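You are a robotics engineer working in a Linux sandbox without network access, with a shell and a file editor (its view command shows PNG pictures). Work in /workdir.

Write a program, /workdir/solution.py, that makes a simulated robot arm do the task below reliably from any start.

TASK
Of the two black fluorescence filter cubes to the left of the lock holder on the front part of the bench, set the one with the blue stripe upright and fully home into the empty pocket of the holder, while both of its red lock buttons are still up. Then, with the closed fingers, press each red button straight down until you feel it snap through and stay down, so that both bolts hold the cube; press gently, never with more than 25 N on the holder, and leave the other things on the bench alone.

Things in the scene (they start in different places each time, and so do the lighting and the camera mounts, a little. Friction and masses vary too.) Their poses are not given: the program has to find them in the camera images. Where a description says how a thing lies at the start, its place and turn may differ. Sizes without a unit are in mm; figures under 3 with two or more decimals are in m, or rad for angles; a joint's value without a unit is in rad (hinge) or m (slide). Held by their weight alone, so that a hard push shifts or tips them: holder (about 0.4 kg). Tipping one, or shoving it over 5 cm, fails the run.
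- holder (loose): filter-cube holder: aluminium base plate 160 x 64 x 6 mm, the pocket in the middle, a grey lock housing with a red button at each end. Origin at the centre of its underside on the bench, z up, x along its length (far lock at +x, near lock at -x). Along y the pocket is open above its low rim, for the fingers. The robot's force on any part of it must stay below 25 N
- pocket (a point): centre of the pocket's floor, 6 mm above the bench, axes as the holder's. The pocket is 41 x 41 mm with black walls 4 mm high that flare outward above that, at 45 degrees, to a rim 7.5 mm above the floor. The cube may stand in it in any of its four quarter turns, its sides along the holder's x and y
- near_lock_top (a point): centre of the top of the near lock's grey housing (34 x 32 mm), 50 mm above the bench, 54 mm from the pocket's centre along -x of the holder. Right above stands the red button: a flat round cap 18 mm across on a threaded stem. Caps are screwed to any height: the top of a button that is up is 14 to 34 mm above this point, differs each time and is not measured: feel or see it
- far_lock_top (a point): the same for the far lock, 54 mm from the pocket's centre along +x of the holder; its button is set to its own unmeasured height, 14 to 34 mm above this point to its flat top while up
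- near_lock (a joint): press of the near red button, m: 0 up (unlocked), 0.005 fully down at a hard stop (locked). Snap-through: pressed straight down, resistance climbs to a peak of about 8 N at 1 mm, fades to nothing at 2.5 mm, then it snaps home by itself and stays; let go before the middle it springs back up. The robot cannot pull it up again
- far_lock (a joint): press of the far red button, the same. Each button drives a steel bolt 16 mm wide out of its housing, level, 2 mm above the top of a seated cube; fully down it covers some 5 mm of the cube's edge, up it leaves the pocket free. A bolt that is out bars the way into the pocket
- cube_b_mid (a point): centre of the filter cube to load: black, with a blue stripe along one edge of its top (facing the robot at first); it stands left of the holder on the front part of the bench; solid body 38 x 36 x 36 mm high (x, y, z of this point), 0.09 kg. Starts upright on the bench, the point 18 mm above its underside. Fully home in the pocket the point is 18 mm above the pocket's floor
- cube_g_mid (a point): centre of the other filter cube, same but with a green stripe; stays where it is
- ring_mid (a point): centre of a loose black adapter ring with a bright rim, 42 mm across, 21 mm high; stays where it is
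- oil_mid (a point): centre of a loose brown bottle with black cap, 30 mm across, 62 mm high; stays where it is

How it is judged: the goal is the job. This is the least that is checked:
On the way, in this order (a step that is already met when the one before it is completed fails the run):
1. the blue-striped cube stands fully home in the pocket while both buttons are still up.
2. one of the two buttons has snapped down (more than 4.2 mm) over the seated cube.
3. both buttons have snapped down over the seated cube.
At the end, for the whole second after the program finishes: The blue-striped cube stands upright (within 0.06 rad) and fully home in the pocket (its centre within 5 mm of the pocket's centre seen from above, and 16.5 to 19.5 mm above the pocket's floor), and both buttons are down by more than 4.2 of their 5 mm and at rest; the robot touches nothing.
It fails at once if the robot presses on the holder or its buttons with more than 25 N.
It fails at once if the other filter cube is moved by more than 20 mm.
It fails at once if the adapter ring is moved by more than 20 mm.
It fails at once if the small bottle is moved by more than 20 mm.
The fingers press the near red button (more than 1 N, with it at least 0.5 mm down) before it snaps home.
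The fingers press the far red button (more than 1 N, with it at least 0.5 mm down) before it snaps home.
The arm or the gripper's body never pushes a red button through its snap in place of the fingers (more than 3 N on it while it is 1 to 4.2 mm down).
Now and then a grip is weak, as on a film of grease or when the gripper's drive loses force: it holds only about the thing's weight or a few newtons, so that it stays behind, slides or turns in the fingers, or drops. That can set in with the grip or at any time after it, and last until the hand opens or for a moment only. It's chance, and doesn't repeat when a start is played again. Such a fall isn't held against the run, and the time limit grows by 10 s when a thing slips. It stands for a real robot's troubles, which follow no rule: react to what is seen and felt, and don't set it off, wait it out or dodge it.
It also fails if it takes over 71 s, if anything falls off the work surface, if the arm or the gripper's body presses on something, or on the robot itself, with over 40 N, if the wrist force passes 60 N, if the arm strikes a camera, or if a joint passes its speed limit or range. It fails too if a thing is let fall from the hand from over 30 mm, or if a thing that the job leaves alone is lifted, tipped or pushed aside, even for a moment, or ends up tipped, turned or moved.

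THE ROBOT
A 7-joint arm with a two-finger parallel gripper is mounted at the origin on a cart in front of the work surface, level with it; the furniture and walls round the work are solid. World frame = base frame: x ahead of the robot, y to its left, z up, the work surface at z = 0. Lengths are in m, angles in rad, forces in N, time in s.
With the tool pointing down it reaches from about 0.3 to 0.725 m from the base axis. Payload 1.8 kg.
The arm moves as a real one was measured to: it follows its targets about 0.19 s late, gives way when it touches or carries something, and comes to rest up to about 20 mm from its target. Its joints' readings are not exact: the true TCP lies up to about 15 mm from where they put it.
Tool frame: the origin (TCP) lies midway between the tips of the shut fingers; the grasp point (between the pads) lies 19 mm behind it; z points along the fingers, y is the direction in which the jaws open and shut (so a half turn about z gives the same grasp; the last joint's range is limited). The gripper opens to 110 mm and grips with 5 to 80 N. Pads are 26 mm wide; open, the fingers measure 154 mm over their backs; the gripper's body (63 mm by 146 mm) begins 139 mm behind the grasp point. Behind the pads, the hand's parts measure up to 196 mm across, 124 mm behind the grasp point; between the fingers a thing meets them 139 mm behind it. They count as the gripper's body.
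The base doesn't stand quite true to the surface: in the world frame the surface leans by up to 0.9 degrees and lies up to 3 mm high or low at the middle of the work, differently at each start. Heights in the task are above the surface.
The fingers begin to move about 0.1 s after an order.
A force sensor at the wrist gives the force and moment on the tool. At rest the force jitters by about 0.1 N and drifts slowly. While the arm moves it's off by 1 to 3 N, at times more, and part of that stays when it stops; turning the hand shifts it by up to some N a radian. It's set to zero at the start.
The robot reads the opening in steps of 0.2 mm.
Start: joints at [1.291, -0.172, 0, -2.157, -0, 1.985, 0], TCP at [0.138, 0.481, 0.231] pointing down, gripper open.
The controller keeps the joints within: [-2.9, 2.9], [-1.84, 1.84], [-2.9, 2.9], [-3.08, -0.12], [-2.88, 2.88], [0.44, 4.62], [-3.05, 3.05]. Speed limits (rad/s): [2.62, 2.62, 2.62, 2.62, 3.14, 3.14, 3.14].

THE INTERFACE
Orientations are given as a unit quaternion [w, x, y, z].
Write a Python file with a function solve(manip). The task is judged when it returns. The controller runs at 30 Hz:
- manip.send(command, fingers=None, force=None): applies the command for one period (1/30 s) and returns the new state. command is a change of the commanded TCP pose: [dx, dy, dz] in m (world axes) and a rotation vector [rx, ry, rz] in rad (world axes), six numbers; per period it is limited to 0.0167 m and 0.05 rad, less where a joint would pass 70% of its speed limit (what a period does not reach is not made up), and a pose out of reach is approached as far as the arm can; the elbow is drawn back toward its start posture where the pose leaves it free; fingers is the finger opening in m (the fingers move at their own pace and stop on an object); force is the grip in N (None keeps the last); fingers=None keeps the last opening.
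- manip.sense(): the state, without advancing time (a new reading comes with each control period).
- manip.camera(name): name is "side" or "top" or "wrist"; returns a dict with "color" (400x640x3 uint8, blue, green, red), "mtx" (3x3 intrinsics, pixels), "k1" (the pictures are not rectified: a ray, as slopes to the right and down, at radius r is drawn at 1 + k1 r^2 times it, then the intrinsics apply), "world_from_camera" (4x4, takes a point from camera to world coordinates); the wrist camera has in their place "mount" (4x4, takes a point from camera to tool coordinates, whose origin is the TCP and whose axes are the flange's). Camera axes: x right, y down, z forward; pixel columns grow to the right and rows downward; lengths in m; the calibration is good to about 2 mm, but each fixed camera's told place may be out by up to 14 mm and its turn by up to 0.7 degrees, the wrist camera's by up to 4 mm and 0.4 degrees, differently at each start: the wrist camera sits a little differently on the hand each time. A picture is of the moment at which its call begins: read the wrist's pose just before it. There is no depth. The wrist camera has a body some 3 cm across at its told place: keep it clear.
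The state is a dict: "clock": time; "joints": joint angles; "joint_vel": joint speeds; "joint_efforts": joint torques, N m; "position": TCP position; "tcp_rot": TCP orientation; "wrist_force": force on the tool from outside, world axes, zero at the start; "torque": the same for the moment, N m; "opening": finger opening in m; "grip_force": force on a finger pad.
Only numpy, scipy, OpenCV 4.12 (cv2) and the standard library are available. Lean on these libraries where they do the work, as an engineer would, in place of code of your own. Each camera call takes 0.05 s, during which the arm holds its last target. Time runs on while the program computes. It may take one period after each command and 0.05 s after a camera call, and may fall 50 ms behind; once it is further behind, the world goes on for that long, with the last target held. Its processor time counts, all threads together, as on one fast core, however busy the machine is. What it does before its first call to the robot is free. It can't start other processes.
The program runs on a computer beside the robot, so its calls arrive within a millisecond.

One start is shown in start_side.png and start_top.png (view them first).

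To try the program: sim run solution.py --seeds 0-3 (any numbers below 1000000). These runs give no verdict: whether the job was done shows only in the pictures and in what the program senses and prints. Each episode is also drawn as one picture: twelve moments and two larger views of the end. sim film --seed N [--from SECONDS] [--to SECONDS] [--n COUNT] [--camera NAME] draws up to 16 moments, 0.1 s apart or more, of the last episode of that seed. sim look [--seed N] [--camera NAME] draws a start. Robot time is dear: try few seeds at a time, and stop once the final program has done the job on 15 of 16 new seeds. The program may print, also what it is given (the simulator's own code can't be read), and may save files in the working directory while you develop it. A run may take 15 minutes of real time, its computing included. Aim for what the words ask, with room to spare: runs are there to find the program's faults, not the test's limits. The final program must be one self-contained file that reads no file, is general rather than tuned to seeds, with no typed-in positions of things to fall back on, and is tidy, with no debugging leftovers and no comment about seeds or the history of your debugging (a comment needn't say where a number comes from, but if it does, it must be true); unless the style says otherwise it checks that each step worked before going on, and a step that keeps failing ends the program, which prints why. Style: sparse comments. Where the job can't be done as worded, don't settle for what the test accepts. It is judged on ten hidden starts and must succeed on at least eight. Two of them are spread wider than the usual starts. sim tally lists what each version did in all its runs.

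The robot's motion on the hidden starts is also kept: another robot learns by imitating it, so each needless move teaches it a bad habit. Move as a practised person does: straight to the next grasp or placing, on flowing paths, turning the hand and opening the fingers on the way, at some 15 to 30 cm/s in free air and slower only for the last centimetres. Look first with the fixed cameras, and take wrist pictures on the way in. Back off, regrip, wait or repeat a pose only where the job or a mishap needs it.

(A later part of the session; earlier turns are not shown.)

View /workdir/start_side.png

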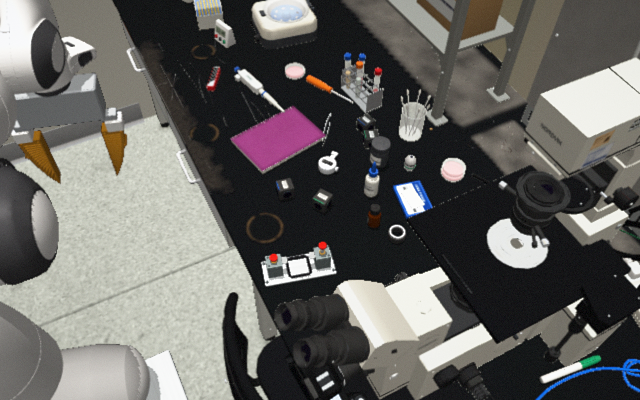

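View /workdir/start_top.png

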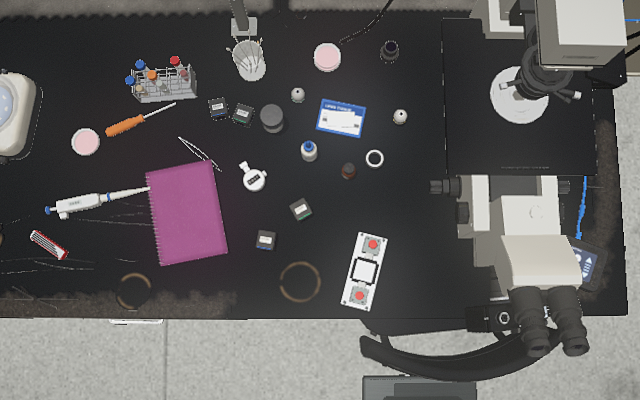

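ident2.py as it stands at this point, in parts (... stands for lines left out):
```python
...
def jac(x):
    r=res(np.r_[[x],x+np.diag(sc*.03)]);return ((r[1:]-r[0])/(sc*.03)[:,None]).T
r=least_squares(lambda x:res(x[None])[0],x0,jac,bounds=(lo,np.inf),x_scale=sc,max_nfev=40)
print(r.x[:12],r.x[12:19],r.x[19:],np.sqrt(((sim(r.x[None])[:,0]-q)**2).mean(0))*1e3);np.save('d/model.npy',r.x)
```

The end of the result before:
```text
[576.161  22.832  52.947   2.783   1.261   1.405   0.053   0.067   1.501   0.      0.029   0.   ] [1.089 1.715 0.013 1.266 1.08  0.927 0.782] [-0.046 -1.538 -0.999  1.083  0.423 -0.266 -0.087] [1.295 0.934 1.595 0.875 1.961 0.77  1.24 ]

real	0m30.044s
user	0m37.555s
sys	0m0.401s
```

```bash
cd /workdir; cat > tune.py <<'E'
import pickle,sys
from kin import *
import solution as S
from scipy.optimize import differential_evolution as de
from scipy.ndimage import gaussian_filter1d as gf
np.set_printoptions(precision=3,suppress=True,linewidth=200)
log,pics,fits=pickle.load(open('d/r924.pkl','rb'));L=.3483;m=np.load('d/model.npy')
t=np.array([l[0]['clock'] for l in log]);dt=1/60;tt=np.arange(0,t[-1]-.3,dt)
ref=gf(np.array([np.interp(tt,t-.19,[l[1][k] for l in log]) for k in range(6)]).T,2,axis=0)
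send=np.zeros(len(tt),bool);send[np.clip(np.round((t-1/30)/dt).astype(int),0,len(tt)-1)]=1
x=log[0][0]['joints'].copy();Q=[]
for r in ref:
    for it in range(3):
        p,Rm,J=fk(x,L);Ji=np.linalg.pinv(J);x=x+Ji@np.r_[r[:3]-p,(S.hand_rotation(r[3:])*R.from_matrix(Rm).inv()).as_rotvec()]-(it==0)*(np.eye(7)-Ji@J)[2]*x[2]*.7*dt
    Q.append(x)
Q=np.array(Q);Js=np.array([fk(x,L)[2] for x in Q]);Jf=np.array([fk(x,.107)[2] for x in Q]);Ms=np.array([mass(x) for x in Q])*m[8]+m[7]*np.eye(7);Ji=np.linalg.pinv(Js)
KP=Jf.transpose(0,2,1)@(np.repeat(m[:2],3)[:,None]*Jf)+m[4]*np.diag(KQ);D=Jf.transpose(0,2,1)@(np.repeat(m[2:4],3)[:,None]*Jf)+m[5]*np.diag(DQ)
V=np.gradient(Q,dt,axis=0);A=np.gradient(V,dt,axis=0);Vx=(Js@V[...,None])[...,0];Ax=np.gradient(Vx,dt,axis=0);C=Js@np.linalg.inv(KP)
F0=np.array([1.,1.7,.9,1.27,1.08,.93,.78]);rng=np.random.default_rng(0);NS=5
FS=F0*np.array([1,.7,1.3,.85,1.15])[:,None]*rng.uniform(.85,1.15,(NS,7));BS=rng.normal(0,.6,(NS,7))*[.3,1.5,.3,1,.3,.3,.1];KS=np.array([1,1.1,.9,.9,1.1])
sp=np.linalg.norm(Vx[:,:2],axis=1);wl=1/(1+(sp/.03)**2)+.03;wl=np.r_[np.zeros(11),wl[:-11]]
def at(Y,k,lag):
    s=np.clip(k-lag/dt,0,len(Y)-1.001);i=s.astype(int);return Y[i]+(s-i)[:,None]*(Y[i+1]-Y[i])
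def sim(P,full=False):
    n=P.shape[1]*NS;ki,kp,kd,al,v0,ke,lag,dl,ax,az,vf=np.repeat(P,NS,1);f=np.tile(FS,(n//NS,1));b=np.tile(BS,(n//NS,1));ks=np.tile(KS,n//NS)[:,None]
    X=np.tile(Q[0],(n,1));W=0*X;H=0*X;u=X.copy();uf=u.copy();buf=[u]*3;trim=np.zeros((n,6));last=0;E=[];Ws=[];c=lambda a:a[:,None]
    for k in range(len(tt)-6):
        e=(at(Q,k,lag)-X)@Js[k].T;E.append(e);Ws.append(W@Js[k].T)
        if send[k]:
            trim+=c(ki)*e*min((k-last)*dt,.1);last=k;kk=k+2+(not send[k+2])*1
            vd=(at(Vx,k,dl)+c(ke)*e)@Ji[k].T
            push=trim+c(kp)*e+c(kd)*(at(Vx,k,lag)-(W+rng.normal(0,.003,W.shape))@Js[k].T)+c(al)*(F0*np.tanh(vd/c(v0)))@C[k].T+Ax[kk]*np.c_[ax,ax,az,0*ax,0*ax,0*ax]+c(vf)*Vx[kk]
            u=Q[kk]+push@Ji[k].T
        buf=buf[1:]+[u]
        for sub in range(2):
            h=dt/2;uf=uf+(buf[0]-uf)*h/(h+.04);H=np.clip(H+W*h/3e-4,-1,1)
            W=np.linalg.solve(Ms[k]+h*D[k]+h*h*(KP[k]+np.eye(7)*(f/3e-4*(abs(H)<1))[:,None]),(W@Ms[k]+h*(ks*((uf-X)@KP[k])-f*H-b*min(1,tt[k])))[...,None])[...,0];X=X+W*h
    E=np.array(E)*1e3;Ws=np.array(Ws);w=wl[:len(E),None]
    lat=np.sqrt((w*(E[...,:2]**2).sum(2)).sum(0)/w.sum());z=np.sqrt((E[...,2]**2).mean(0));acc=np.sqrt(((np.diff(Ws[...,:3],axis=0)/dt)**2).sum(2).mean(0));rot=np.sqrt((E[...,3:]**2).sum(2).mean(0))
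    if full:return np.array([lat,z,acc,rot])
    return np.nan_to_num(lat+.4*z+6*acc+.03*rot,nan=99).reshape(-1,NS).mean(1)
if __name__=='__main__':
    print(sim(np.array([[3,.5,0,0,1,0,.19,0,0,0,0]]).T,True))
    r=de(sim,[(0,5),(0,2),(0,.3),(0,1.2),(.003,.06),(0,6),(.1,.24),(0,.2),(-.01,.02),(-.01,.02),(-.05,.05)],vectorized=True,updating='deferred',maxiter=45,popsize=6,polish=False,seed=0)
    print(r.x,r.fun);print(sim(r.x[:,None],True))
E
time OMP_NUM_THREADS=1 python3 tune.py
```

```text
[[ 3.336  2.293  4.691  3.729  3.295]
 [ 3.582  2.72   4.874  4.208  3.466]
 [ 0.376  0.369  0.382  0.37   0.388]
 [11.677  7.54  15.233 12.881 10.89 ]]
[0.55  1.078 0.091 0.985 0.015 4.386 0.126 0.001 0.003 0.004 0.048] 3.906403426618845
[[0.876 1.127 1.168 0.861 1.04 ]
 [1.271 1.168 2.046 1.621 1.16 ]
 [0.359 0.383 0.362 0.352 0.371]
 [3.201 4.605 5.686 4.236 3.109]]

real	1m18.323s
user	1m16.736s
sys	0m1.423s
```

```bash
cd /workdir; OMP_NUM_THREADS=1 python3 - <<'E'
from tune import *
P=np.array([[1,1,.09,.95,.015,4,.135,0,0,0,.04],[1,.8,.08,.9,.015,4,.135,0,0,0,.04],[1,.8,.08,.9,.015,4,.17,0.03,0,0,.0],[1.5,1,.1,.9,.02,4,.135,0,0,0,.04],[1.5,1.6,.16,1.2,.015,6,.135,0,0,0,.04],[1,1,.09,.95,.015,4,.165,0.02,0,0,0]]).T
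print(sim(P,True).reshape(4,-1,5).transpose(1,0,2))
E
python3 - <<'E'
s=open('/workdir/solution.py').read()
a=s.index("# ---------------------------------------------------------------- moving")
s=s[:a]+'''# ---------------------------------------------------------------- moving

LINKS = [(0, 0.333, 0), (0, 0, -1), (0, 0.316, 1), (0.0825, 0, 1), (-0.0825, 0.384, -1), (0, 0, 1), (0.088, 0, 1)]
FLANGE = 0.107
# Servo stiffness and joint friction, fitted to a logged motion in free air.
FLANGE_STIFFNESS = np.repeat([576.0, 23.0], 3)
JOINT_STIFFNESS = np.array([50.0, 38.0, 63.0, 32.0, 44.0, 32.0, 13.0])
JOINT_FRICTION = np.array([1.0, 1.7, 0.9, 1.27, 1.08, 0.93, 0.78])
LAG = 0.135

XY, Z, TURN, ACROSS = [0, 1], [2], [3, 4, 5], [0, 1, 3, 4]


def jacobians(joints, tcp):
    """Jacobians of the TCP and of the flange."""
    frame, axes, origins = np.eye(4), [], []
    for (a, d, twist), angle in zip(LINKS, joints):
        ct, st, c, s = 1 - abs(twist), twist, np.cos(angle), np.sin(angle)
        frame = frame @ [[c, -s, 0, a], [s * ct, c * ct, -st, -d * st], [s * st, c * st, ct, d * ct], [0, 0, 0, 1]]
        axes.append(frame[:3, 2])
        origins.append(frame[:3, 3])
    return [np.c_[np.cross(axes, point - origins), axes].T for point in (tcp, origins[-1] + FLANGE * axes[-1])]


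def difference(a, b):
    return np.r_[a[:3] - b[:3], (hand_rotation(a[3:]) * hand_rotation(b[3:]).inv()).as_rotvec()]


class Arm:
    """Follows a sum of overlapping smooth strokes in (x, y, z, yaw, pitch, roll)."""

    def __init__(self, manip):
        self.manip, self.state = manip, manip.sense()
        self.sent_position, self.sent_rotation = self.position.copy(), self.rotation
        self.base, self.strokes = self.actual, []
        self.trim = np.zeros(6)
        self.opening = None
        self.forces = [self.state["wrist_force"]] * 8
        self.force_zero = np.zeros(3)
        self.stepped_at = self.shot_at = self.clock
        self.mount_shift = np.zeros(3)

    @property
    def clock(self):
        return self.state["clock"]

    @property
    def position(self):
        return np.asarray(self.state["position"])

    @property
    def rotation(self):
        return Rotation.from_quat(self.state["tcp_rot"], scalar_first=True)

    @property
    def pose(self):
        return pose(self.position, self.rotation)

    @property
    def actual(self):
        return np.r_[self.position, (self.rotation * FLIP.inv()).as_euler("ZYX")]

    @property
    def force(self):
        return self.state["wrist_force"] - self.force_zero

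    @property
    def goal(self):
        return self.base + sum(stroke[2] for stroke in self.strokes)

    def reference(self, time):
        total = self.base.copy()
        for start, duration, change, bow in self.strokes:
            done = (1 - np.cos(np.pi * min(max((time - start) / duration, 0), 1))) / 2
            total += done * change + 2 * done * (1 - done) * bow
        return total

    def velocity(self, time):
        return difference(self.reference(time + 0.01), self.reference(time - 0.01)) / 0.02

    def stroke(self, axes, target, duration, delay=0.0, via=None):
        """Bring the goal's axes to target; via is the control point of a curved path."""
        change, bow = np.zeros(6), np.zeros(6)
        change[axes] = target - self.goal[axes]
        if via is not None:
            bow[axes] = via - target + change[axes] / 2
        self.strokes.append((self.clock + delay, duration, change, bow))

    def sink(self, distance):
        self.stroke(Z, self.goal[2] - distance, 0.13)

    def brake(self):
        """Drop what is planned and slow down along the way."""
        now = self.reference(self.clock)
        change = (now - self.reference(self.clock - 0.02)) / 0.02 / np.pi
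        self.base, self.strokes = now - change / 2, [(self.clock - 0.25, 0.5, change, np.zeros(6))]

    def relax(self):
        """Drop what is planned and stop pushing."""
        self.base, self.strokes = self.actual, []

    def zero_force(self):
        self.force_zero = np.median(self.forces, axis=0)

    def step(self, lead=0.0):
        """One control period: the reference, plus feedback, plus what it takes to overcome joint friction."""
        self.state = self.manip.sense()
        now = self.clock
        while self.strokes and sum(self.strokes[0][:2]) < now - 2 * LAG:
            self.base = self.base + self.strokes.pop(0)[2]
        tcp, flange = jacobians(self.state["joints"], self.position)
        error = difference(self.reference(now - LAG), self.actual)
        if np.linalg.norm(self.force) < 2.5:
            limit = np.repeat([0.02, 0.05], 3)
            self.trim = np.clip(self.trim + error * min(now - self.stepped_at, 0.1), -limit, limit)
        self.stepped_at = now
        joint_speeds = np.linalg.pinv(tcp) @ (self.velocity(now) + 4 * error)
        stiffness = flange.T * FLANGE_STIFFNESS @ flange + np.diag(JOINT_STIFFNESS)
        push = (self.trim + error + 0.09 * (self.velocity(now - LAG) - tcp @ self.state["joint_vel"])
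                + tcp @ np.linalg.solve(stiffness, 0.95 * JOINT_FRICTION * np.tanh(joint_speeds / 0.015)))
        target = self.reference(now + PERIOD + 0.04 + lead)
        shift = target[:3] + push[:3] - self.sent_position
        turn = (Rotation.from_rotvec(push[3:]) * hand_rotation(target[3:]) * self.sent_rotation.inv()).as_rotvec()
        share = 1 / max(1, np.linalg.norm(shift) / 0.0165, np.linalg.norm(turn) / 0.049)
        self.sent_position += share * shift
        self.sent_rotation = Rotation.from_rotvec(share * turn) * self.sent_rotation
        self.state = self.manip.send(share * np.r_[shift, turn], fingers=self.opening, force=GRIP_FORCE)
        self.forces = self.forces[1:] + [self.state["wrist_force"]]

    def look(self):
        """One period of motion, then a wrist picture."""
        self.step(lead=0.025)
        shot = self.manip.camera("wrist")
        self.shot_at = self.clock
        mount = np.array(shot["mount"])
        mount[:3, 3] += self.mount_shift
        return View(shot, self.pose @ mount)

    def advance(self, on_view=None):
        if on_view and self.clock - self.shot_at > 0.28:
            on_view(self.look())
        else:
            self.step()
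        if np.linalg.norm(self.force) > 12:
            raise Mishap("the hand ran into something")

    def coast(self, duration):
        end = self.clock + duration
        while self.clock < end:
            self.step()


# ---------------------------------------------------------------- the job

class Job:
    def __init__(self, manip):
        self.manip, self.arm = manip, Arm(manip)
        top = self.top_view()
        start = find_holder(top)
        if start is None:
            raise Mishap("the holder is not to be seen")
        holder = Holder(start, [0.005, 0.005, 0.001, 0.002, 0.002, 0.05])
        holder.update(top)
        self.holder = Holder(holder.pose.copy(), [0.02, 0.02, 0.01, 0.012, 0.012, 0.03])

        centre = np.r_[holder.position[:2] + [0, 0.18], CUBE[2]]
        blue, green = (find_cubes(top, centre, 0.32, tint) for tint in (blueness, greenness))
        if not blue:
            raise Mishap("no blue-striped cube is to be seen on the front of the bench")
        self.cube = Cube(blue[0].copy(), [0.02, 0.02, 0.008, 0.012, 0.012, 0.2])
        self.top_cube, self.top_holder = blue[0][:3, 3], holder.position
        bottles = top.on_plane(top.blobs((2, 130, 35), (14, 255, 170), 8)[0], 0.04)
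        self.neighbours = [(c[:2, 3], 0.025, CUBE[2]) for c in green[:1]] + [(b[:2], 0.018, 0.062) for b in bottles]

        # The further out the pocket, the more the hand leans back from the microscope's overhanging stage.
        self.lean = -np.interp(holder.position[0], [0.51, 0.62], [0, 0.38])
        self.grip = self.width = None
        self.slipped = False

        shot = manip.camera("wrist")
        self.arm.mount_shift = mount_correction(View(shot, np.array(shot["mount"])), self.arm.state["opening"])
        self.arm.state = manip.sense()

    def top_view(self):
        shot = self.manip.camera("top")
        return View(shot, np.array(shot["world_from_camera"]))

    def see_holder(self, view):
        if self.holder.update(view):
            self.holder.measure_caps(view)

    def see_cube(self, view):
        if self.cube.update(view, 0.05 if self.cube.fixes else 0.07) and not self.holder.fixes:
            # The top camera is off by nearly the same for both things.
            self.holder.pose[:3, 3] = self.top_holder + self.cube.position - self.top_cube
            self.holder.cov[:3, :3] = self.cube.cov[:3, :3] + np.eye(3) * 0.004 ** 2
        if self.cube.fixes > 1:
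            self.see_holder(view)

    def see_load(self, view):
        """Follow the holder, and the cube's place between the fingers."""
        self.see_holder(view)
        hand = self.arm.pose
        expected = hand @ self.grip
        held = Cube(expected.copy(), [0.002, 0.002, 0.0001, 0.001, 0.001, 0.02])
        seen = held.update(view, 0.04)
        if not seen or np.linalg.norm(held.position - expected[:3, 3]) > 0.001:
            held = Cube(expected.copy(), [0.003, 0.003, 0.008, 0.02, 0.02, 0.05])
            held.cov[3:, 3:] += np.outer(hand[:3, 1], hand[:3, 1]) * 0.2 ** 2
            seen = held.update(view, 0.05)
            self.slipped = True
            print("moved", self.arm.clock, seen, (held.position - expected[:3, 3]) * 1000, Rotation.from_matrix(held.pose[:3,:3]).as_euler("ZYX", degrees=True))
        if seen:
            self.grip = np.linalg.inv(hand) @ held.pose

    def steering(self, see, aim):
        """A picture handler that blends the newly seen goal into the motion under way."""
        def on_view(view):
            see(view)
            target = aim()
            change = target - self.arm.goal
            duration = 0.25 + np.linalg.norm(change[XY]) / 0.08 + np.abs(change[TURN]).max() / 0.6
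            self.arm.stroke(ACROSS, target[ACROSS], duration)
        return on_view

    def lower(self, aim, gates, see, creep, until):
        """Go down toward aim(), passing each gate (height above it, sideways tolerance) only when lined up."""
        arm, started, waited, speed = self.arm, self.arm.clock, 0.0, 0.0
        on_view, last_gate = self.steering(see, aim), gates[-1][0]
        while not until():
            target, before = aim(), arm.clock
            if before - started > 7:
                raise Mishap("the hand did not get down to its goal")
            height = arm.goal[2] - target[2]
            off = np.linalg.norm(target[XY] - arm.position[:2]) - 0.001 * waited
            floor = max((h for h, tolerance in gates if off > tolerance and height > h - 0.001), default=None)
            if floor is None:
                wanted = np.clip(6 * (height - 0.5 * last_gate * (creep > 0)), creep, 0.16)
            else:
                wanted = np.clip(5 * (height - floor), 0, 0.16)
                waited += PERIOD * (wanted < 0.01)
            arm.advance(on_view if arm.position[2] - target[2] > last_gate else None)
            elapsed = arm.clock - before
            speed = min(wanted, speed + 0.6 * elapsed)
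            arm.sink(speed * elapsed)

    def grasp_turn(self):
        """Of the cube's quarter turns, the one with room for the fingers and the least turning."""
        shift = (self.holder.position - self.top_holder)[:2]
        things = [(place + shift, radius, height) for place, radius, height in self.neighbours]
        things += [(transform(self.holder.pose, (x, 0, 0))[:2], 0.022, 0.05) for x in LOCK_X]

        def cost(turn):
            yaw = wrap(heading(self.cube.pose) + turn)
            crowding = 0.0
            for place, radius, height in things:
                local = np.abs((place - self.cube.position[:2]) @ flat_pose(np.zeros(3), yaw)[:2, :2])
                finger = [0.014, OPEN / 2 + 0.25 * (height - 0.005)]
                crowding += max(0.014 + radius - np.linalg.norm(np.maximum(local - finger, 0)), 0)
            turning = abs(yaw - self.arm.goal[3]) + 1.3 * abs(yaw - heading(self.holder.pose))
            return turning + 300 * crowding + 20 * (abs(yaw - 0.35) > 1.9)

        return min(np.arange(4) * np.pi / 2, key=cost)

    def pick(self):
        arm, turn = self.arm, self.grasp_turn()

        def aim():
            angles = [wrap(heading(self.cube.pose) + turn), self.lean, 0]
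            # The middle of the gripped part of the pads goes over the cube's centre.
            return np.r_[self.cube.position + GRIP_DEPTH / 2 * (hand_rotation(angles).apply(UP) - UP), angles]

        target, on_view = aim(), self.steering(self.see_cube, aim)
        duration = max(np.linalg.norm(target[XY] - arm.goal[XY]) / SPEED, abs(target[3] - arm.goal[3]) / 0.7, 0.6)
        arm.opening = OPEN
        arm.stroke(XY, target[XY], duration)
        arm.stroke(Z, target[2] + 0.085, duration)
        arm.stroke(TURN, target[TURN], duration * 0.9)
        end = arm.clock + duration
        while arm.clock < end - 0.15 * duration or self.cube.fixes < 2:
            if arm.clock > end + 1:
                raise Mishap("the wrist camera does not find the cube")
            arm.advance(on_view if np.linalg.norm(target[XY] - arm.position[:2]) < 0.33 else None)
        arm.zero_force()

        def arrived():
            if arm.force[2] > 5:
                raise Mishap("a finger landed on something")
            error = aim()[:3] - arm.position
            return error[2] > -0.004 and np.linalg.norm(error[:2]) < 0.004

        self.lower(aim, [(0.06, 0.015), (0.028, 0.004)], self.see_cube, 0.0, arrived)
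        arm.stroke(Z, aim()[2], 0.15)
        arm.opening = 0.0
        deadline = arm.clock + 0.6
        while arm.clock < deadline and arm.state["grip_force"] < 0.8 * GRIP_FORCE:
            arm.step()
        view = arm.look()
        self.width = arm.state["opening"]
        if not 0.030 < self.width < 0.041:
            raise Mishap("the fingers did not close on the cube's faces")
        self.cube.cov[:3, :3] += np.outer(arm.pose[:3, 1], arm.pose[:3, 1]) * 0.003 ** 2
        self.cube.loosen([0.001, 0.001, 0], [0, 0, 0.05])
        self.cube.update(view)
        self.grip, self.slipped = np.linalg.inv(arm.pose) @ self.cube.pose, False
        print("grip %.2f" % arm.clock, self.width, arm.state["grip_force"], self.grip[:3, 3] * 1000)

    def place(self):
        arm = self.arm

        def held(angles):
            return pose(np.zeros(3), hand_rotation(angles)) @ self.grip

        def aim():
            yaw = heading(self.holder.pose)
            upright = flat_pose(np.zeros(3), yaw)[:3, :3].T @ held([yaw, self.lean, 0])[:3, 2]
            tilt = np.arctan2(upright[0], upright[2])
            pitch = self.lean - np.clip(tilt, -0.4, 0.4) * (abs(tilt) > 0.05)
            angles = [yaw - wrap(heading(held([yaw, pitch, 0])) - yaw, np.pi / 2), pitch, 0]
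            return np.r_[self.holder.position - transform(held(angles), -CUBE[2] * UP), angles]

        def check_grip():
            if arm.state["opening"] < self.width - 0.006:
                raise Mishap("the cube slipped out of the fingers")

        target, on_view = aim(), self.steering(self.see_load, aim)
        local = transform(np.linalg.inv(self.holder.pose), self.cube.position)
        duration = max(np.linalg.norm(target[XY] - arm.goal[XY]) / SPEED + 0.2, abs(target[3] - arm.goal[3]) / 0.7, 0.7)
        # Come in from the holder's open side rather than over a button.
        via = target[XY] + self.holder.pose[:2, 1] * np.clip(local[1], -0.1, 0.1)
        arm.stroke(Z, target[2] + CARRY_HEIGHT - PLATE[2], 0.7)
        arm.stroke(XY, target[XY], duration, delay=0.4, via=via)
        arm.stroke(TURN, target[TURN], duration * 0.85, delay=0.4)
        end = arm.clock + 0.4 + duration
        while arm.clock < end - 0.1:
            check_grip()
            arm.advance(on_view)

        def height():
            return arm.position[2] - aim()[2]

        def touched():
            check_grip()
            if height() > 0.012 and np.linalg.norm(arm.state["wrist_force"] - np.median(arm.forces, axis=0)) < 1:
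                arm.zero_force()
            return arm.force[2] > 2.5 or height() < -0.005

        arm.zero_force()
        self.lower(aim, [(0.05, 0.003), (0.012, 0.0012)], self.see_load, 0.025, touched)
        print("touch %.2f" % arm.clock, (arm.position - aim()[:3]) * 1000, arm.force)
        deadline = arm.clock + 1.5
        while arm.clock < deadline and height() > -0.005 and (arm.force[2] < 4.5 or height() > 0.0025):
            # On the pocket's flare, give way to the side it pushes to.
            arm.stroke(XY, arm.goal[XY] + np.clip(arm.force[:2], -3, 3) * 0.002 * PERIOD, 0.13)
            arm.sink(0.008 * PERIOD * (arm.force[2] < 6))
            arm.step()
        print("seat %.2f" % arm.clock, (arm.position - aim()[:3]) * 1000, arm.force)
        if height() > 0.02:
            raise Mishap("the cube caught on a lock")
        home = height() < 0.003 or self.slipped
        self.cube = Cube(arm.pose @ self.grip, [0.004, 0.004, 0.002, 0.05, 0.05, 0.1])
        self.grip = None
        arm.relax()
        arm.opening = OPEN - 0.004
        deadline = arm.clock + 0.6
        while arm.state["opening"] < self.width + 0.008 and arm.clock < deadline:
            arm.step()
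        arm.stroke(Z, self.holder.cap(0)[2] + 0.014, 0.65)
        arm.coast(0.1)
        if not (self.seated() and home):
            raise Mishap("the cube is not fully home")

    def seated(self):
        view = self.arm.look()
        self.see_holder(view)
        if not self.cube.update(view):
            return False
        local = np.linalg.inv(self.holder.pose) @ self.cube.pose
        print("seated", local[:3, 3] * 1000, Rotation.from_matrix(local[:3,:3]).as_euler("ZYX", degrees=True))
        return (np.abs(local[:2, 3]).max() < 0.0035 and local[2, 3] < CUBE[2] + 0.004
                and abs(wrap(heading(local), np.pi / 2)) < 0.13 and local[2, 2] > np.cos(0.08))

    def back_off(self):
        arm = self.arm
        if np.linalg.norm(arm.force) > 4:
            arm.relax()
        else:
            arm.brake()
        clear = max(self.holder.position[2] + CAP_HIGH + 0.02, arm.goal[2] + 0.01)
        duration = 0.35 + (clear - arm.goal[2]) / 0.16
        arm.stroke(Z, clear, duration)
        arm.coast(duration)
        self.holder.loosen([0.002, 0.002, 0], [0, 0, 0.02])

    def find_cube_again(self):
        """Look for the cube from here, then from the top camera, then from higher up."""
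        arm = self.arm
        near = np.r_[arm.position[:2], self.holder.position[2] - PLATE[2] + CUBE[2]]
        for rise in (0.0, 0.12):
            if rise:
                arm.opening = 0.1
                arm.stroke(Z, arm.goal[2] + rise, 0.9)
                arm.coast(1.0)
            found = find_cubes(arm.look(), near, 0.2)
            if not found:
                shift = self.holder.position - self.top_holder
                found = [flat_pose(shift, 0) @ c for c in find_cubes(self.top_view(), near - shift, 0.25)]
            if found:
                on_holder = np.abs(transform(np.linalg.inv(self.holder.pose), found[0][:3, 3])[:2]) < [0.1, 0.05]
                height, tilt = (0.012, 0.15) if on_holder.all() else (0.004, 0.015)
                self.cube = Cube(found[0], [0.015, 0.015, height, tilt, tilt, 0.2])
                return
        raise Mishap("the cube is not to be seen standing upright")

    def load(self):
        for _ in range(TRIES):
            try:
                if self.grip is None:
                    self.pick()
                self.place()
                return
            except Mishap as mishap:
                print(f"At {self.arm.clock:.1f} s: {mishap}.")
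            if self.grip is not None and self.arm.state["opening"] < self.width - 0.006:
                self.grip = None
            if self.grip is None:
                self.arm.opening = OPEN
            self.back_off()
            if self.grip is None:
                self.find_cube_again()
            else:
                self.cube.pose = self.arm.pose @ self.grip
        raise Mishap("the cube could not be seated")

    def press(self, lock):
        arm = self.arm

        def aim():
            return np.r_[self.holder.cap(lock), arm.goal[3], 0, PRESS_LEAN]

        target, on_view = aim(), self.steering(self.see_holder, aim)
        clear = max(target[2] + 0.014, arm.position[2] + 0.014)
        to_rise = clear - arm.reference(arm.clock)[2]
        delay = to_rise / 0.15
        duration = 0.45 + np.linalg.norm(target[XY] - arm.goal[XY]) / 0.25
        arm.stroke(Z, clear, 0.3 + delay)
        arm.stroke(XY, target[XY], duration, delay=delay)
        arm.stroke(TURN, target[TURN], duration + delay / 3, delay=delay * 2 / 3)
        end = arm.clock + delay + duration
        while arm.clock < end - 0.1:
            if arm.position[2] > self.holder.position[2] + HOUSING[2] + 0.006:
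                arm.opening = 0.0
            arm.advance(on_view)
        arm.zero_force()

        def touched():
            if arm.position[2] < self.holder.position[2] + CAP_LOW - 0.011:
                raise Mishap("the fingers missed the button")
            if arm.position[2] > aim()[2] + 0.006:
                arm.zero_force()
            return arm.force[2] > 3

        self.lower(aim, [(0.008, 0.0025)], self.see_holder, 0.02, touched)
        print("cap %.2f" % arm.clock, (arm.position - aim()[:3]) * 1000, arm.force)
        contact, peak, deadline = arm.position.copy(), 0.0, arm.clock + 3
        while contact[2] - arm.position[2] < 0.0036:
            peak = max(peak, arm.force[2])
            if peak > 15 or arm.clock > deadline:
                raise Mishap("the button does not give way")
            arm.sink(0.007 * PERIOD)
            arm.step()
        print("snap %.2f" % arm.clock, peak, (arm.position - contact) * 1000, arm.force)
        arm.relax()
        if peak < 5 or np.linalg.norm((arm.position - contact)[:2]) > 0.006:
            raise Mishap("the button's snap was not felt")

    def lock(self, lock):
        for _ in range(TRIES):
            try:
                self.press(lock)
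                return
            except Mishap as mishap:
                print(f"At {self.arm.clock:.1f} s: {mishap}.")
            self.back_off()
        raise Mishap("a button could not be pressed home")

    def run(self):
        self.load()
        self.lock(0)
        self.lock(1)
        self.arm.stroke(Z, self.arm.position[2] + 0.04, 0.5)
        self.arm.coast(0.7)
        print("The cube is seated and both buttons have snapped down.")


def solve(manip):
    try:
        Job(manip).run()
    except Mishap as mishap:
        print(f"Stopped: {mishap}.")
'''
s=s.replace("""    return [top for _, top in sorted(found, key=lambda item: -item[0])]""","""    return [top for _, top in sorted(found, key=lambda item: -item[0]) if np.hypot(*top[:2, 3]) < REACH]""")
s=s.replace('Poses of the cube tops near centre that','Poses of the cube tops near centre and within reach that')
open('/workdir/solution.py','w').write(s)
E
sed -i "s/a.reference(st\['clock'\]-.19)/a.reference(st['clock']-LAG)/" rec.py
sh go.sh 0 | tee /tmp/o; n=$(grep -o 'r[0-9]*.pkl' /tmp/o | tr -dc 0-9); cp d/r$n.pkl /tmp; python3 show.py $n 0 40 3 x
```

```text
[[[0.973 1.128 1.369 0.963 1.039]
  [1.431 1.314 2.237 1.807 1.311]
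  [0.374 0.393 0.379 0.368 0.386]
  [3.605 4.639 6.111 4.568 3.419]]

 [[1.103 1.17  1.636 1.113 1.154]
  [1.524 1.322 2.446 1.952 1.401]
  [0.365 0.38  0.369 0.36  0.376]
  [4.058 4.697 7.099 5.106 3.83 ]]

 [[1.091 1.053 1.722 1.173 1.049]
  [1.623 1.343 2.578 2.067 1.5  ]
  [0.367 0.379 0.37  0.362 0.376]
  [4.516 4.458 7.596 5.643 3.994]]

 [[1.059 1.046 1.551 1.072 1.051]
  [1.464 1.256 2.3   1.858 1.366]
  [0.378 0.385 0.385 0.372 0.391]
  [4.065 4.173 6.574 4.929 3.752]]

 [[0.932 2.041 0.929 0.759 1.065]
  [1.237 1.377 1.593 1.398 1.205]
  [0.476 1.088 0.438 0.43  0.547]
  [2.896 7.49  3.528 3.277 3.354]]

 [[0.981 0.962 1.535 1.073 0.924]
  [1.599 1.301 2.473 2.029 1.469]
  [0.382 0.391 0.386 0.375 0.391]
  [4.127 4.197 6.954 5.37  3.56 ]]]
seed 0: ran (15.03 s)
  peaks (forces smoothed over 0.04 s; joint_speed as a share of its limit): {'wrist_N': 12.72, 'joint_speed': 0.32}
  printed:
    mount [-0.3  0.9  0. ] lean -0.06 cube [552.9 300.   36. ] holder [527.3 123.2   6.1]
    grip 3.30 0.033884000000000004 29.99901968373706 [ -1.7   1.  -20.8]
    touch 6.52 [-0.1  1.7 -3.1] [-1.8  1.1  8.2]
    seat 6.52 [-0.1  1.7 -3.1] [-1.8  1.1  8.2]
    seated [-0.7  1.  30.5] [-0.  -0.5 -0.1]
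    cap 8.77 [-0.3  0.4 -2.4] [-0.8  0.4  4.1]
    snap 9.40 7.5430033786570965 [ 0.3  0.2 -4.2] [-0.4  0.   1.3]
    At 9.4 s: the hand ran into something.
    cap 12.27 [ 0.2  0.7 -4.5] [-0.4  0.4  3.3]
    snap 13.03 8.162182181143365 [ 0.   0.2 -3.8] [0.4 0.  1.6]
    The cube is seated and both buttons have snapped down.
    /workdir/d/r924.pkl
seed 0 drawn, picture: /workdir/pics/film_4_0.png
1 run
 0.13 [ 137.9  479.9  228.6] e[   0.0    0.0   -0.0] r[   0.0   -0.0   -0.0] trim[  -0.0    0.0    0.0] F[  -0.1   -0.1    0.0] op 110.4 g 0
 0.23 [ 137.9  479.8  228.5] e[   0.0   -0.0   -0.0] r[  -0.0    0.0   -0.0] trim[  -0.0    0.0    0.0] F[  -0.4    0.2    0.2] op 105.8 g 0
 0.33 [ 139.3  479.8  227.3] e[  -0.3    0.7   -0.8] r[   0.1    0.0    0.0] trim[   0.0   -0.0    0.0] F[  -0.8    0.2    0.4] op 71.9 g 0
 0.43 [ 143.3  478.2  224.6] e[  -1.7    1.4   -1.8] r[   0.1    0.1    0.1] trim[   0.1   -0.1    0.1] F[  -1.1    0.2    0.1] op 58.0 g 0
 0.53 [ 152.3  474.5  221.9] e[  -1.4    1.5   -1.8] r[  -0.0    0.0    0.1] trim[   0.3   -0.2    0.3] F[  -1.1    0.8   -0.8] op 56.2 g 0
 0.63 [ 166.1  469.9  218.7] e[   0.2    2.1   -1.3] r[   0.1   -0.0    0.1] trim[   0.3   -0.4    0.5] F[  -0.6    1.0   -0.1] op 56.1 g 0
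 0.73 [ 181.5  462.6  214.2] e[   0.4    1.4   -1.1] r[   0.0    0.0    0.2] trim[   0.3   -0.6    0.6] F[  -0.8   -0.1   -0.0] op 56.1 g 0
 0.83 [ 199.6  454.4  208.7] e[   0.3    1.1   -1.1] r[   0.0   -0.1    0.2] trim[   0.3   -0.7    0.7] F[  -1.3   -0.1    0.3] op 56.1 g 0
 0.93 [ 219.7  445.4  202.9] e[  -0.2    1.0   -0.5] r[   0.1   -0.0    0.2] trim[   0.3   -0.8    0.8] F[  -0.4    0.1   -0.9] op 56.1 g 0
 1.03 [ 242.5  434.5  196.6] e[  -0.2   -0.0    0.2] r[   0.1   -0.1    0.3] trim[   0.3   -0.9    0.8] F[   0.0    0.2    0.9] op 56.1 g 0
 1.18 [ 280.5  419.2  184.3] e[   0.3    0.8   -0.6] r[   0.2   -0.1    0.2] trim[   0.3   -1.0    0.8] F[   0.4    0.1    0.2] op 56.1 g 0
 1.28 [ 305.8  407.3  175.4] e[  -1.2    0.6   -1.4] r[   0.0   -0.0    0.6] trim[   0.3   -1.0    0.9] F[  -0.8    0.5    0.1] op 56.1 g 0
 1.38 [ 332.9  394.1  167.2] e[  -2.9    0.8   -1.3] r[   0.1   -0.1    0.3] trim[   0.5   -1.1    1.0] F[   0.2    1.3   -0.2] op 56.1 g 0
 1.53 [ 379.6  370.2  156.3] e[  -0.3   -2.2    0.5] r[   0.0   -0.2   -0.0] trim[   0.8   -1.0    1.1] F[   1.6   -0.6   -0.4] op 56.1 g 0
 1.63 [ 406.3  357.8  148.5] e[  -0.4   -2.8    0.9] r[   0.1   -0.0    0.1] trim[   0.8   -0.7    1.0] F[   1.8   -1.3    0.9] op 56.1 g 0
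 1.73 [ 429.8  348.6  139.8] e[  -1.8   -1.5    0.1] r[   0.1   -0.1    0.3] trim[   0.9   -0.5    1.0] F[   1.6   -0.1   -0.2] op 56.1 g 0
 1.88 [ 463.8  334.2  128.0] e[  -3.2   -0.7   -0.7] r[  -0.0    0.0    0.1] trim[   1.2   -0.4    1.0] F[   1.3   -0.8   -0.6] op 56.1 g 0
 1.98 [ 486.1  325.1  121.7] e[  -2.0   -0.7   -0.4] r[   0.1   -0.1    0.2] trim[   1.5   -0.3    1.1] F[   1.5   -1.0   -0.1] op 56.1 g 0
 2.13 [ 514.0  312.0  112.9] e[  -0.9   -2.4   -0.7] r[  -0.1   -0.0   -0.0] trim[   1.7   -0.1    1.1] F[   1.2   -1.0    0.1] op 56.1 g 0
 2.23 [ 528.3  305.8  107.9] e[  -1.5   -2.1   -1.2] r[  -0.2    0.0   -0.0] trim[   1.8    0.1    1.2] F[  -0.4    0.2   -0.1] op 56.1 g 0
 2.33 [ 540.3  301.4  104.1] e[  -0.9   -1.5   -1.3] r[  -0.2    0.0   -0.1] trim[   1.9    0.3    1.3] F[  -0.1    0.7   -0.1] op 56.1 g 0
 2.48 [ 553.9  296.1   97.3] e[   1.8   -2.0    0.9] r[  -0.1   -0.2   -0.3] trim[   1.8    0.6    1.4] F[   0.1   -0.5   -0.2] op 56.1 g 0
 2.58 [ 556.6  295.2   91.0] e[   1.4   -1.6   -1.0] r[  -0.2   -0.1   -0.2] trim[   1.6    0.8    1.3] F[   0.0   -0.6    0.5] op 56.1 g 0
 2.68 [ 557.0  297.3   82.9] e[   1.6    0.5   -0.8] r[  -0.0   -0.2   -0.1] trim[   1.5    0.9    1.5] F[  -0.4    0.2   -0.2] op 56.1 g 0
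 2.83 [ 555.7  298.1   66.4] e[   0.2    1.3    4.1] r[  -0.1   -0.1   -0.1] trim[   1.3    0.7    1.2] F[  -0.5    0.5    0.7] op 56.1 g 0
 2.93 [ 555.7  297.6   50.7] e[   0.5    0.8    0.6] r[   0.1   -0.1   -0.1] trim[   1.3    0.6    0.9] F[  -0.2    0.5    0.8] op 56.1 g 0
 3.03 [ 555.0  295.9   34.0] e[   0.1   -0.9   -1.6] r[  -0.2    0.0   -0.1] trim[   1.2    0.6    0.9] F[  -0.1   -0.7   -1.0] op 56.1 g 0
 3.13 [ 554.8  296.1   24.7] e[  -0.1   -0.7   -6.3] r[  -0.3    0.1   -0.0] trim[   1.3    0.7    1.2] F[  -0.6   -0.2   -1.8] op 56.1 g 0
 3.23 [ 555.6  297.9   23.7] e[   0.8    1.1   -4.8] r[  -0.1   -0.1    0.1] trim[   1.2    0.7    1.8] F[  -0.4    0.2   -0.3] op 41.8 g 0
 3.38 [ 556.4  297.3   25.4] e[   1.6    0.5   -0.9] r[   0.0   -0.1   -0.1] trim[   1.1    0.5    2.2] F[  -0.4   -0.1   -0.6] op 33.9 g 30
 3.48 [ 556.0  295.8   24.9] e[   1.1   -0.9   -2.2] r[  -0.2   -0.1    0.1] trim[   0.9    0.5    2.3] F[  -0.5    0.2   -1.6] op 33.9 g 30
 3.58 [ 555.1  295.4   28.1] e[   0.3   -1.4   -6.2] r[  -0.5   -0.0   -0.1] trim[   0.8    0.6    2.5] F[  -0.9   -0.3   -2.9] op 33.9 g 30
 3.73 [ 556.2  298.1   48.8] e[   1.3    1.3   -6.5] r[  -0.4    0.0    0.1] trim[   0.8    0.6    2.5] F[  -0.5    0.3   -1.7] op 33.9 g 30
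 3.83 [ 557.5  298.6   69.1] e[   2.7    1.8   -2.9] r[  -0.2   -0.2   -0.2] trim[   0.6    0.4    3.0] F[   0.7    0.8    0.1] op 33.9 g 30
 3.93 [ 556.2  294.9   86.5] e[   1.2    1.0   -0.7] r[  -0.1   -0.1   -0.4] trim[   0.4    0.3    3.2] F[  -1.2    1.0   -0.5] op 33.9 g 30
 4.08 [ 557.5  283.0  101.9] e[   0.7    4.9    1.3] r[   0.1   -0.1    0.8] trim[   0.4   -0.1    3.2] F[  -0.8    0.3    0.5] op 33.9 g 30
 4.18 [ 560.0  267.2  103.3] e[   1.9    6.4    1.7] r[   0.1   -0.1    1.3] trim[   0.2   -0.7    3.0] F[  -0.0    0.6   -0.0] op 33.9 g 30
 4.33 [ 561.9  227.6   98.1] e[   4.2   -0.2   -3.5] r[  -0.5    0.0    0.3] trim[  -0.2   -1.2    3.1] F[  -0.2   -0.0   -1.5] op 33.9 g 30
 4.43 [ 560.1  201.1   96.8] e[   5.1   -2.4   -4.8] r[  -0.5    0.2    0.8] trim[  -0.5   -1.1    3.4] F[  -0.1   -1.1   -2.0] op 33.9 g 30
 4.53 [ 555.1  177.3   99.3] e[   4.4   -1.5   -2.3] r[  -0.6    0.2    0.4] trim[  -1.0   -0.9    3.8] F[   0.4   -0.3   -1.5] op 33.9 g 30
 4.68 [ 545.6  146.3  101.9] e[   3.0   -0.4    0.3] r[  -0.2    0.1    0.5] trim[  -1.6   -0.8    3.9] F[  -0.8   -3.2   -0.3] op 33.9 g 30
 4.78 [ 538.7  128.4  101.0] e[   0.9   -3.0   -0.6] r[  -0.1    0.3    0.4] trim[  -1.7   -0.7    3.9] F[  -1.3   -2.2   -0.5] op 33.9 g 30
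 4.88 [ 534.5  118.4  100.6] e[  -0.2   -3.7   -1.0] r[  -0.1    0.2   -0.2] trim[  -1.7   -0.5    3.9] F[   0.1   -0.0   -0.2] op 33.9 g 30
 5.03 [ 532.6  119.5   99.5] e[  -1.3   -0.3    0.2] r[   0.0    0.1   -0.1] trim[  -1.6   -0.1    4.0] F[   0.4    1.9    0.2] op 33.9 g 30
 5.13 [ 532.7  122.4   95.1] e[  -1.2    2.7    1.6] r[   0.1   -0.1   -0.0] trim[  -1.5   -0.1    4.0] F[  -0.3    2.7    1.3] op 33.9 g 30
 5.28 [ 532.6  119.0   74.3] e[  -1.3   -0.5    5.5] r[   0.1   -0.1   -0.3] trim[  -1.4   -0.3    3.4] F[   0.8   -0.6   -0.3] op 33.9 g 30
 5.38 [ 531.3  116.5   56.6] e[  -2.6   -3.1   -1.1] r[  -0.2    0.2   -0.2] trim[  -1.2   -0.1    3.0] F[  -0.2   -0.8   -2.0] op 33.9 g 30
 5.48 [ 531.7  119.0   45.1] e[  -2.0   -0.5   -6.7] r[  -0.1    0.2   -0.3] trim[  -1.1    0.0    3.3] F[   0.4    0.5   -1.1] op 33.9 g 30
 5.63 [ 531.8  121.1   43.0] e[  -1.8    1.6   -1.9] r[  -0.1    0.2   -0.1] trim[  -0.7   -0.1    3.9] F[  -0.4    1.3    1.2] op 33.9 g 30
 5.73 [ 532.9  119.1   43.8] e[  -0.6   -0.6   -0.0] r[  -0.0    0.1   -0.3] trim[  -0.6   -0.2    4.0] F[   0.7   -0.1    2.0] op 33.9 g 30
 5.83 [ 533.1  118.7   43.3] e[  -0.2   -1.3    0.2] r[   0.0    0.1   -0.4] trim[  -0.6   -0.1    4.0] F[   0.1   -0.7   -0.1] op 33.9 g 30
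 5.98 [ 532.2  122.6   40.5] e[  -0.9    2.4    0.4] r[   0.1    0.0    0.0] trim[  -0.5   -0.2    4.0] F[  -0.3    1.4    0.3] op 33.9 g 30
 6.08 [ 532.4  122.0   37.8] e[  -0.7    1.8   -0.3] r[   0.1    0.1   -0.0] trim[  -0.4   -0.4    4.0] F[  -0.3    1.5   -0.2] op 33.9 g 30
 6.18 [ 533.2  119.2   34.6] e[   0.2   -1.0   -0.4] r[   0.0    0.0   -0.3] trim[  -0.4   -0.5    4.0] F[  -0.1   -0.2   -0.0] op 33.9 g 30
 6.28 [ 532.8  119.0   31.9] e[  -0.2   -1.2   -0.5] r[   0.0    0.1   -0.3] trim[  -0.4   -0.4    4.0] F[  -1.3   -0.2    1.2] op 33.9 g 30
 6.38 [ 532.3  122.0   30.1] e[  -0.7    1.8    0.1] r[   0.1    0.1   -0.0] trim[  -0.3   -0.4    4.1] F[  -0.3    0.8    0.1] op 33.9 g 30
 6.48 [ 532.6  122.5   27.7] e[  -0.5    2.3    0.2] r[   0.1    0.0    0.0] trim[  -0.3   -0.6    4.0] F[  -0.6    1.1    0.1] op 33.9 g 30
 6.58 [ 533.6  121.1   27.2] e[   0.7   -0.8    0.1] r[   0.1   -0.1   -0.1] trim[  -0.2   -0.7    4.0] F[  -1.4    1.0    3.6] op 33.9 g 30
 6.68 [ 533.5  121.7   27.2] e[   0.6   -0.2    0.1] r[   0.1   -0.1   -0.1] trim[  -0.3   -0.7    4.0] F[  -0.3    0.0    0.6] op 45.4 g 0
 6.78 [ 533.1  123.3   27.2] e[   0.2    1.4    0.0] r[   0.1   -0.1    0.1] trim[  -0.3   -0.7    4.0] F[  -0.5    0.8    0.8] op 51.3 g 0
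 6.93 [ 532.3  121.4   29.8] e[  -0.6   -0.5   -2.0] r[  -0.3    0.1   -0.2] trim[  -0.3   -0.8    4.1] F[  -0.4    0.7    0.6] op 51.9 g 0
 7.03 [ 532.9  120.8   37.5] e[  -0.0   -1.0   -4.9] r[  -0.2    0.1   -0.3] trim[  -0.3   -0.7    4.4] F[   0.0   -0.6   -0.6] op 51.9 g 0
 7.13 [ 534.2  122.2   52.5] e[   1.2    0.4   -4.2] r[  -0.1    0.1   -0.0] trim[  -0.3   -0.7    4.9] F[  -0.3    0.7    0.7] op 51.9 g 0
 7.28 [ 533.7  122.9   79.4] e[   0.8    1.0    1.8] r[  -0.1   -0.0   -0.1] trim[  -0.5   -0.8    5.1] F[   0.3    0.3    2.0] op 51.9 g 0
 7.38 [ 530.5  122.2   90.5] e[  -1.5    0.2    3.9] r[   0.2   -0.3    0.0] trim[  -0.5   -0.9    5.0] F[  -0.1   -0.4    2.9] op 37.8 g 0
 7.53 [ 520.3  123.5   92.2] e[  -1.1   -1.6    2.9] r[   0.1   -0.0   -0.1] trim[  -0.4   -0.8    4.7] F[   0.6   -0.2    1.2] op 2.4 g 0
 7.63 [ 511.6  128.9   89.5] e[   1.7    0.3    0.2] r[   0.3   -0.1   -0.1] trim[  -0.4   -0.6    4.5] F[   0.6    0.5    0.5] op 0.5 g 0
 7.73 [ 497.5  132.9   87.9] e[  -0.3    0.9   -1.4] r[   0.2    0.1    0.0] trim[  -0.5   -0.7    4.5] F[  -0.6    1.2    0.4] op 0.5 g 0
 7.88 [ 483.1  138.7   89.2] e[  -0.6    2.6   -0.1] r[   0.3   -0.2   -0.0] trim[  -0.3   -0.9    4.7] F[  -0.9    0.6    0.7] op 0.5 g 0
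 7.98 [ 480.4  139.7   89.9] e[   0.4    2.3    0.6] r[   0.3   -0.2    0.1] trim[  -0.3   -1.2    4.7] F[  -0.7   -0.3    0.7] op 0.5 g 0
 8.08 [ 479.9  138.8   88.3] e[  -0.5    1.1    1.4] r[   0.2   -0.1    0.0] trim[  -0.4   -1.4    4.6] F[   0.7   -0.7   -0.1] op 0.5 g 0
 8.23 [ 479.9  138.5   84.0] e[  -0.6    0.8    1.0] r[   0.1    0.1    0.0] trim[  -0.2   -1.5    4.4] F[   0.1   -0.3   -0.0] op 0.5 g 0
 8.33 [ 480.4  138.8   81.1] e[  -0.2    1.0   -0.2] r[   0.1    0.1    0.0] trim[  -0.2   -1.6    4.3] F[   0.1   -0.5    0.1] op 0.5 g 0
 8.43 [ 480.3  138.5   79.1] e[  -0.3    0.7    0.2] r[   0.0    0.1   -0.0] trim[  -0.1   -1.7    4.3] F[  -0.2   -0.3   -0.3] op 0.5 g 0
 8.53 [ 480.3  138.6   77.7] e[  -0.2    0.8    0.8] r[   0.1    0.0    0.0] trim[  -0.1   -1.8    4.3] F[   0.1    0.3   -0.1] op 0.5 g 0
 8.63 [ 480.2  138.4   75.8] e[  -0.4    0.6    0.9] r[   0.1    0.0    0.0] trim[  -0.1   -1.8    4.2] F[  -0.1   -0.4   -0.4] op 0.5 g 0
 8.73 [ 480.2  138.2   73.7] e[  -0.3    0.4    0.8] r[   0.1    0.1    0.0] trim[  -0.0   -1.9    4.1] F[  -0.1    0.2    2.9] op 0.5 g 2
 8.83 [ 480.3  138.2   73.4] e[  -0.3    0.3    2.5] r[   0.1    0.1   -0.0] trim[  -0.0   -1.9    4.1] F[  -1.3    0.4    4.5] op 0.5 g 2
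 8.93 [ 480.3  138.2   73.2] e[  -0.3    0.3    4.3] r[   0.1    0.0   -0.1] trim[  -0.0   -1.9    4.1] F[  -1.7    0.4    5.7] op 0.5 g 3
 9.03 [ 480.3  138.2   72.8] e[  -0.3    0.4    5.5] r[   0.1   -0.0   -0.0] trim[  -0.0   -1.9    4.1] F[  -1.8    0.1    7.2] op 0.5 g 4
 9.13 [ 480.3  138.2   72.6] e[  -0.3    0.4    6.0] r[   0.1   -0.0   -0.0] trim[  -0.0   -1.9    4.1] F[  -1.8    0.2    7.2] op 0.5 g 4
 9.23 [ 480.3  138.3   72.4] e[  -0.2    0.4    6.5] r[   0.1   -0.0   -0.0] trim[  -0.0   -1.9    4.1] F[  -2.0    0.2    7.4] op 0.5 g 4
 9.33 [ 480.3  138.3   71.5] e[  -0.3    0.5    6.4] r[   0.1   -0.1   -0.0] trim[  -0.0   -1.9    4.1] F[  -1.2    0.2    4.7] op 0.5 g 2
 9.43 [ 480.7  138.3   67.8] e[   0.1   -0.1   -1.4] r[  -0.0   -0.0    0.0] trim[  -0.0   -1.9    3.9] F[  -2.1    1.1   15.2] op 0.5 g 9
 9.58 [ 481.4  138.9   69.8] e[   0.7    0.6    2.0] r[   0.1   -0.2   -0.0] trim[  -0.1   -1.9    3.9] F[  -0.1    0.0   -0.1] op 0.5 g 0
 9.68 [ 480.4  138.1   70.6] e[  -0.3   -0.2   -0.7] r[  -0.0    0.0   -0.1] trim[  -0.1   -2.0    3.7] F[  -0.0   -0.4   -0.9] op 0.5 g 0
 9.78 [ 480.0  137.6   75.3] e[  -0.7   -0.7   -4.2] r[  -0.2    0.2   -0.2] trim[  -0.0   -1.9    3.9] F[  -0.3   -0.4   -1.8] op 0.5 g 0
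 9.88 [ 481.7  138.4   86.9] e[   1.1    0.1   -3.5] r[  -0.2    0.1   -0.1] trim[  -0.0   -1.9    4.4] F[  -0.1   -0.2   -1.0] op 0.5 g 0
 9.98 [ 482.1  138.9  101.2] e[   1.5    0.5   -0.1] r[  -0.1   -0.1   -0.1] trim[  -0.2   -1.9    4.6] F[  -0.4    0.6   -0.0] op 0.5 g 0
10.08 [ 481.6  138.3  112.0] e[   0.9    0.0    2.2] r[  -0.0   -0.2   -0.1] trim[  -0.3   -1.9    4.5] F[   0.2    0.4    1.0] op 0.5 g 0
10.23 [ 481.3  137.5  116.4] e[   0.6   -0.8    2.3] r[   0.0   -0.3   -0.1] trim[  -0.4   -1.9    4.1] F[  -0.5   -0.3   -0.1] op 0.5 g 0
10.33 [ 480.7  136.8  116.2] e[  -0.5   -1.2   -0.3] r[  -0.1   -0.1   -0.1] trim[  -0.4   -1.8    4.0] F[  -0.7    0.3   -1.1] op 0.5 g 0
10.43 [ 484.9  134.5  119.7] e[  -1.9   -1.0   -1.5] r[  -0.1    0.0   -0.1] trim[  -0.3   -1.6    4.1] F[  -0.8    0.5   -1.0] op 0.5 g 0
10.58 [ 502.9  128.4  129.1] e[  -2.1   -0.2    3.1] r[   0.1   -0.4   -0.0] trim[  -0.0   -1.6    4.1] F[  -0.7    0.3    1.0] op 0.5 g 0
10.68 [ 517.9  121.8  131.5] e[  -3.9   -0.6    5.5] r[   0.1   -0.4   -0.0] trim[   0.3   -1.6    3.6] F[  -0.4   -0.0    1.6] op 0.5 g 0
10.83 [ 545.6  111.4  127.3] e[  -3.0   -1.1    1.3] r[   0.1   -0.2   -0.1] trim[   0.8   -1.4    3.1] F[  -0.3   -0.3   -0.8] op 0.5 g 0
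10.93 [ 562.6  104.8  124.5] e[  -1.5   -1.8   -1.5] r[  -0.0   -0.1   -0.1] trim[   1.1   -1.3    3.1] F[   0.9   -0.9   -1.2] op 0.5 g 0
11.03 [ 575.4  100.5  124.2] e[  -0.5   -1.5   -1.9] r[  -0.1   -0.0   -0.1] trim[   1.2   -1.1    3.3] F[   0.5   -0.2    0.4] op 0.5 g 0
11.18 [ 585.3   98.6  125.3] e[   2.6   -0.7   -0.5] r[  -0.1   -0.2   -0.1] trim[   1.1   -1.0    3.4] F[  -0.5    0.3    0.5] op 0.5 g 0
11.28 [ 584.9   98.6  123.3] e[   2.2   -0.7    0.6] r[  -0.1   -0.1   -0.1] trim[   0.8   -0.9    3.4] F[  -1.0   -0.0    1.3] op 0.5 g 0
11.38 [ 583.7   98.7  116.3] e[   1.0   -0.5    4.3] r[  -0.1   -0.1    0.0] trim[   0.6   -0.8    3.3] F[  -0.6   -0.1   -0.4] op 0.5 g 0
11.53 [ 583.3   99.2  101.4] e[   0.5    0.1   -1.1] r[  -0.0    0.1    0.2] trim[   0.5   -0.8    2.8] F[  -0.0    0.1   -1.6] op 0.5 g 0
11.63 [ 582.7   99.2   94.8] e[  -0.2    0.0   -4.3] r[  -0.1    0.3    0.0] trim[   0.5   -0.8    3.1] F[  -0.0   -0.3   -0.3] op 0.5 g 0
11.73 [ 583.9   99.6   94.2] e[   1.0    0.5   -1.5] r[  -0.1    0.1    0.1] trim[   0.5   -0.8    3.4] F[   0.8   -0.3    0.3] op 0.5 g 0
11.83 [ 584.4   99.9   94.5] e[   1.5    0.7    0.8] r[  -0.0   -0.0    0.1] trim[   0.4   -0.9    3.5] F[   0.6   -0.1    0.9] op 0.5 g 0
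11.93 [ 583.1   99.6   92.3] e[   0.1    0.5    0.6] r[  -0.0    0.1    0.1] trim[   0.3   -0.9    3.4] F[   0.8   -0.3    0.4] op 0.5 g 0
12.03 [ 582.4   99.6   89.8] e[  -0.5    0.5    0.1] r[   0.0    0.1    0.2] trim[   0.3   -1.0    3.4] F[   0.0   -0.4    0.0] op 0.5 g 0
12.13 [ 582.8   99.8   87.8] e[  -0.1    0.7    0.1] r[   0.0    0.1    0.1] trim[   0.3   -1.0    3.3] F[   0.3    0.0    0.3] op 0.5 g 0
12.23 [ 583.1   99.9   85.9] e[   0.2    0.7    0.2] r[   0.0    0.1    0.1] trim[   0.3   -1.1    3.3] F[   0.0    0.3    1.7] op 0.5 g 1
12.33 [ 583.2   99.9   85.4] e[   0.2    0.7    1.7] r[   0.0    0.1    0.1] trim[   0.3   -1.1    3.3] F[  -0.8    0.5    4.4] op 0.5 g 2
12.43 [ 583.2   99.9   85.1] e[   0.2    0.8    3.5] r[   0.0    0.0    0.1] trim[   0.3   -1.1    3.3] F[  -1.2    0.4    5.6] op 0.5 g 3
12.53 [ 583.2  100.0   84.8] e[   0.2    0.8    4.7] r[   0.0    0.0    0.1] trim[   0.3   -1.1    3.3] F[  -0.9    0.4    6.9] op 0.5 g 3
12.63 [ 583.2  100.0   84.7] e[   0.3    0.8    5.3] r[   0.0    0.0    0.1] trim[   0.3   -1.1    3.3] F[  -1.2    0.4    7.5] op 0.5 g 3
12.73 [ 583.2  100.0   84.5] e[   0.3    0.8    5.8] r[   0.0   -0.0    0.1] trim[   0.3   -1.1    3.3] F[  -1.2    0.4    7.6] op 0.5 g 4
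12.83 [ 583.2  100.0   84.3] e[   0.3    0.8    6.3] r[   0.0   -0.0    0.1] trim[   0.3   -1.1    3.3] F[  -1.0    0.4    8.2] op 0.5 g 4
12.93 [ 583.2  100.0   83.9] e[   0.2    0.8    6.6] r[   0.1   -0.0    0.1] trim[   0.3   -1.1    3.3] F[  -0.9    0.4    7.6] op 0.5 g 3
13.03 [ 583.2  100.1   81.8] e[   0.2    0.9    5.1] r[   0.1   -0.1    0.1] trim[   0.3   -1.1    3.3] F[   0.4    0.0    1.6] op 0.5 g 0
13.13 [ 583.7  100.2   80.3] e[   0.6    0.1   -1.5] r[   0.0   -0.1    0.0] trim[   0.3   -1.1    3.3] F[  -2.7   -0.2    8.0] op 0.5 g 4
13.23 [ 583.2   99.8   84.0] e[   0.0   -0.2    0.6] r[  -0.0    0.0   -0.1] trim[   0.3   -1.1    3.3] F[   0.2   -0.0   -0.0] op 0.5 g 0
13.33 [ 583.7   99.9   89.3] e[   0.5   -0.2   -2.3] r[  -0.1    0.1   -0.1] trim[   0.3   -1.1    3.3] F[   0.0    0.0   -0.5] op 0.5 g 0
13.43 [ 584.2  100.1   98.6] e[   1.0    0.1   -5.0] r[  -0.1    0.1   -0.1] trim[   0.2   -1.1    3.7] F[  -0.1    0.4   -0.4] op 0.5 g 0
13.53 [ 584.5  100.0  112.7] e[   1.3   -0.1   -2.3] r[  -0.2    0.1   -0.1] trim[   0.1   -1.1    4.1] F[   0.2    0.9    0.2] op 0.5 g 0
13.63 [ 585.5  100.1  124.3] e[   2.3    0.0    3.1] r[  -0.0   -0.4   -0.1] trim[  -0.1   -1.1    4.2] F[  -0.3   -0.4    1.6] op 0.5 g 0
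13.73 [ 585.3  100.2  126.9] e[   2.1    0.1    5.1] r[   0.1   -0.5   -0.1] trim[  -0.2   -1.1    3.9] F[   0.9    0.2    1.6] op 0.5 g 0
```

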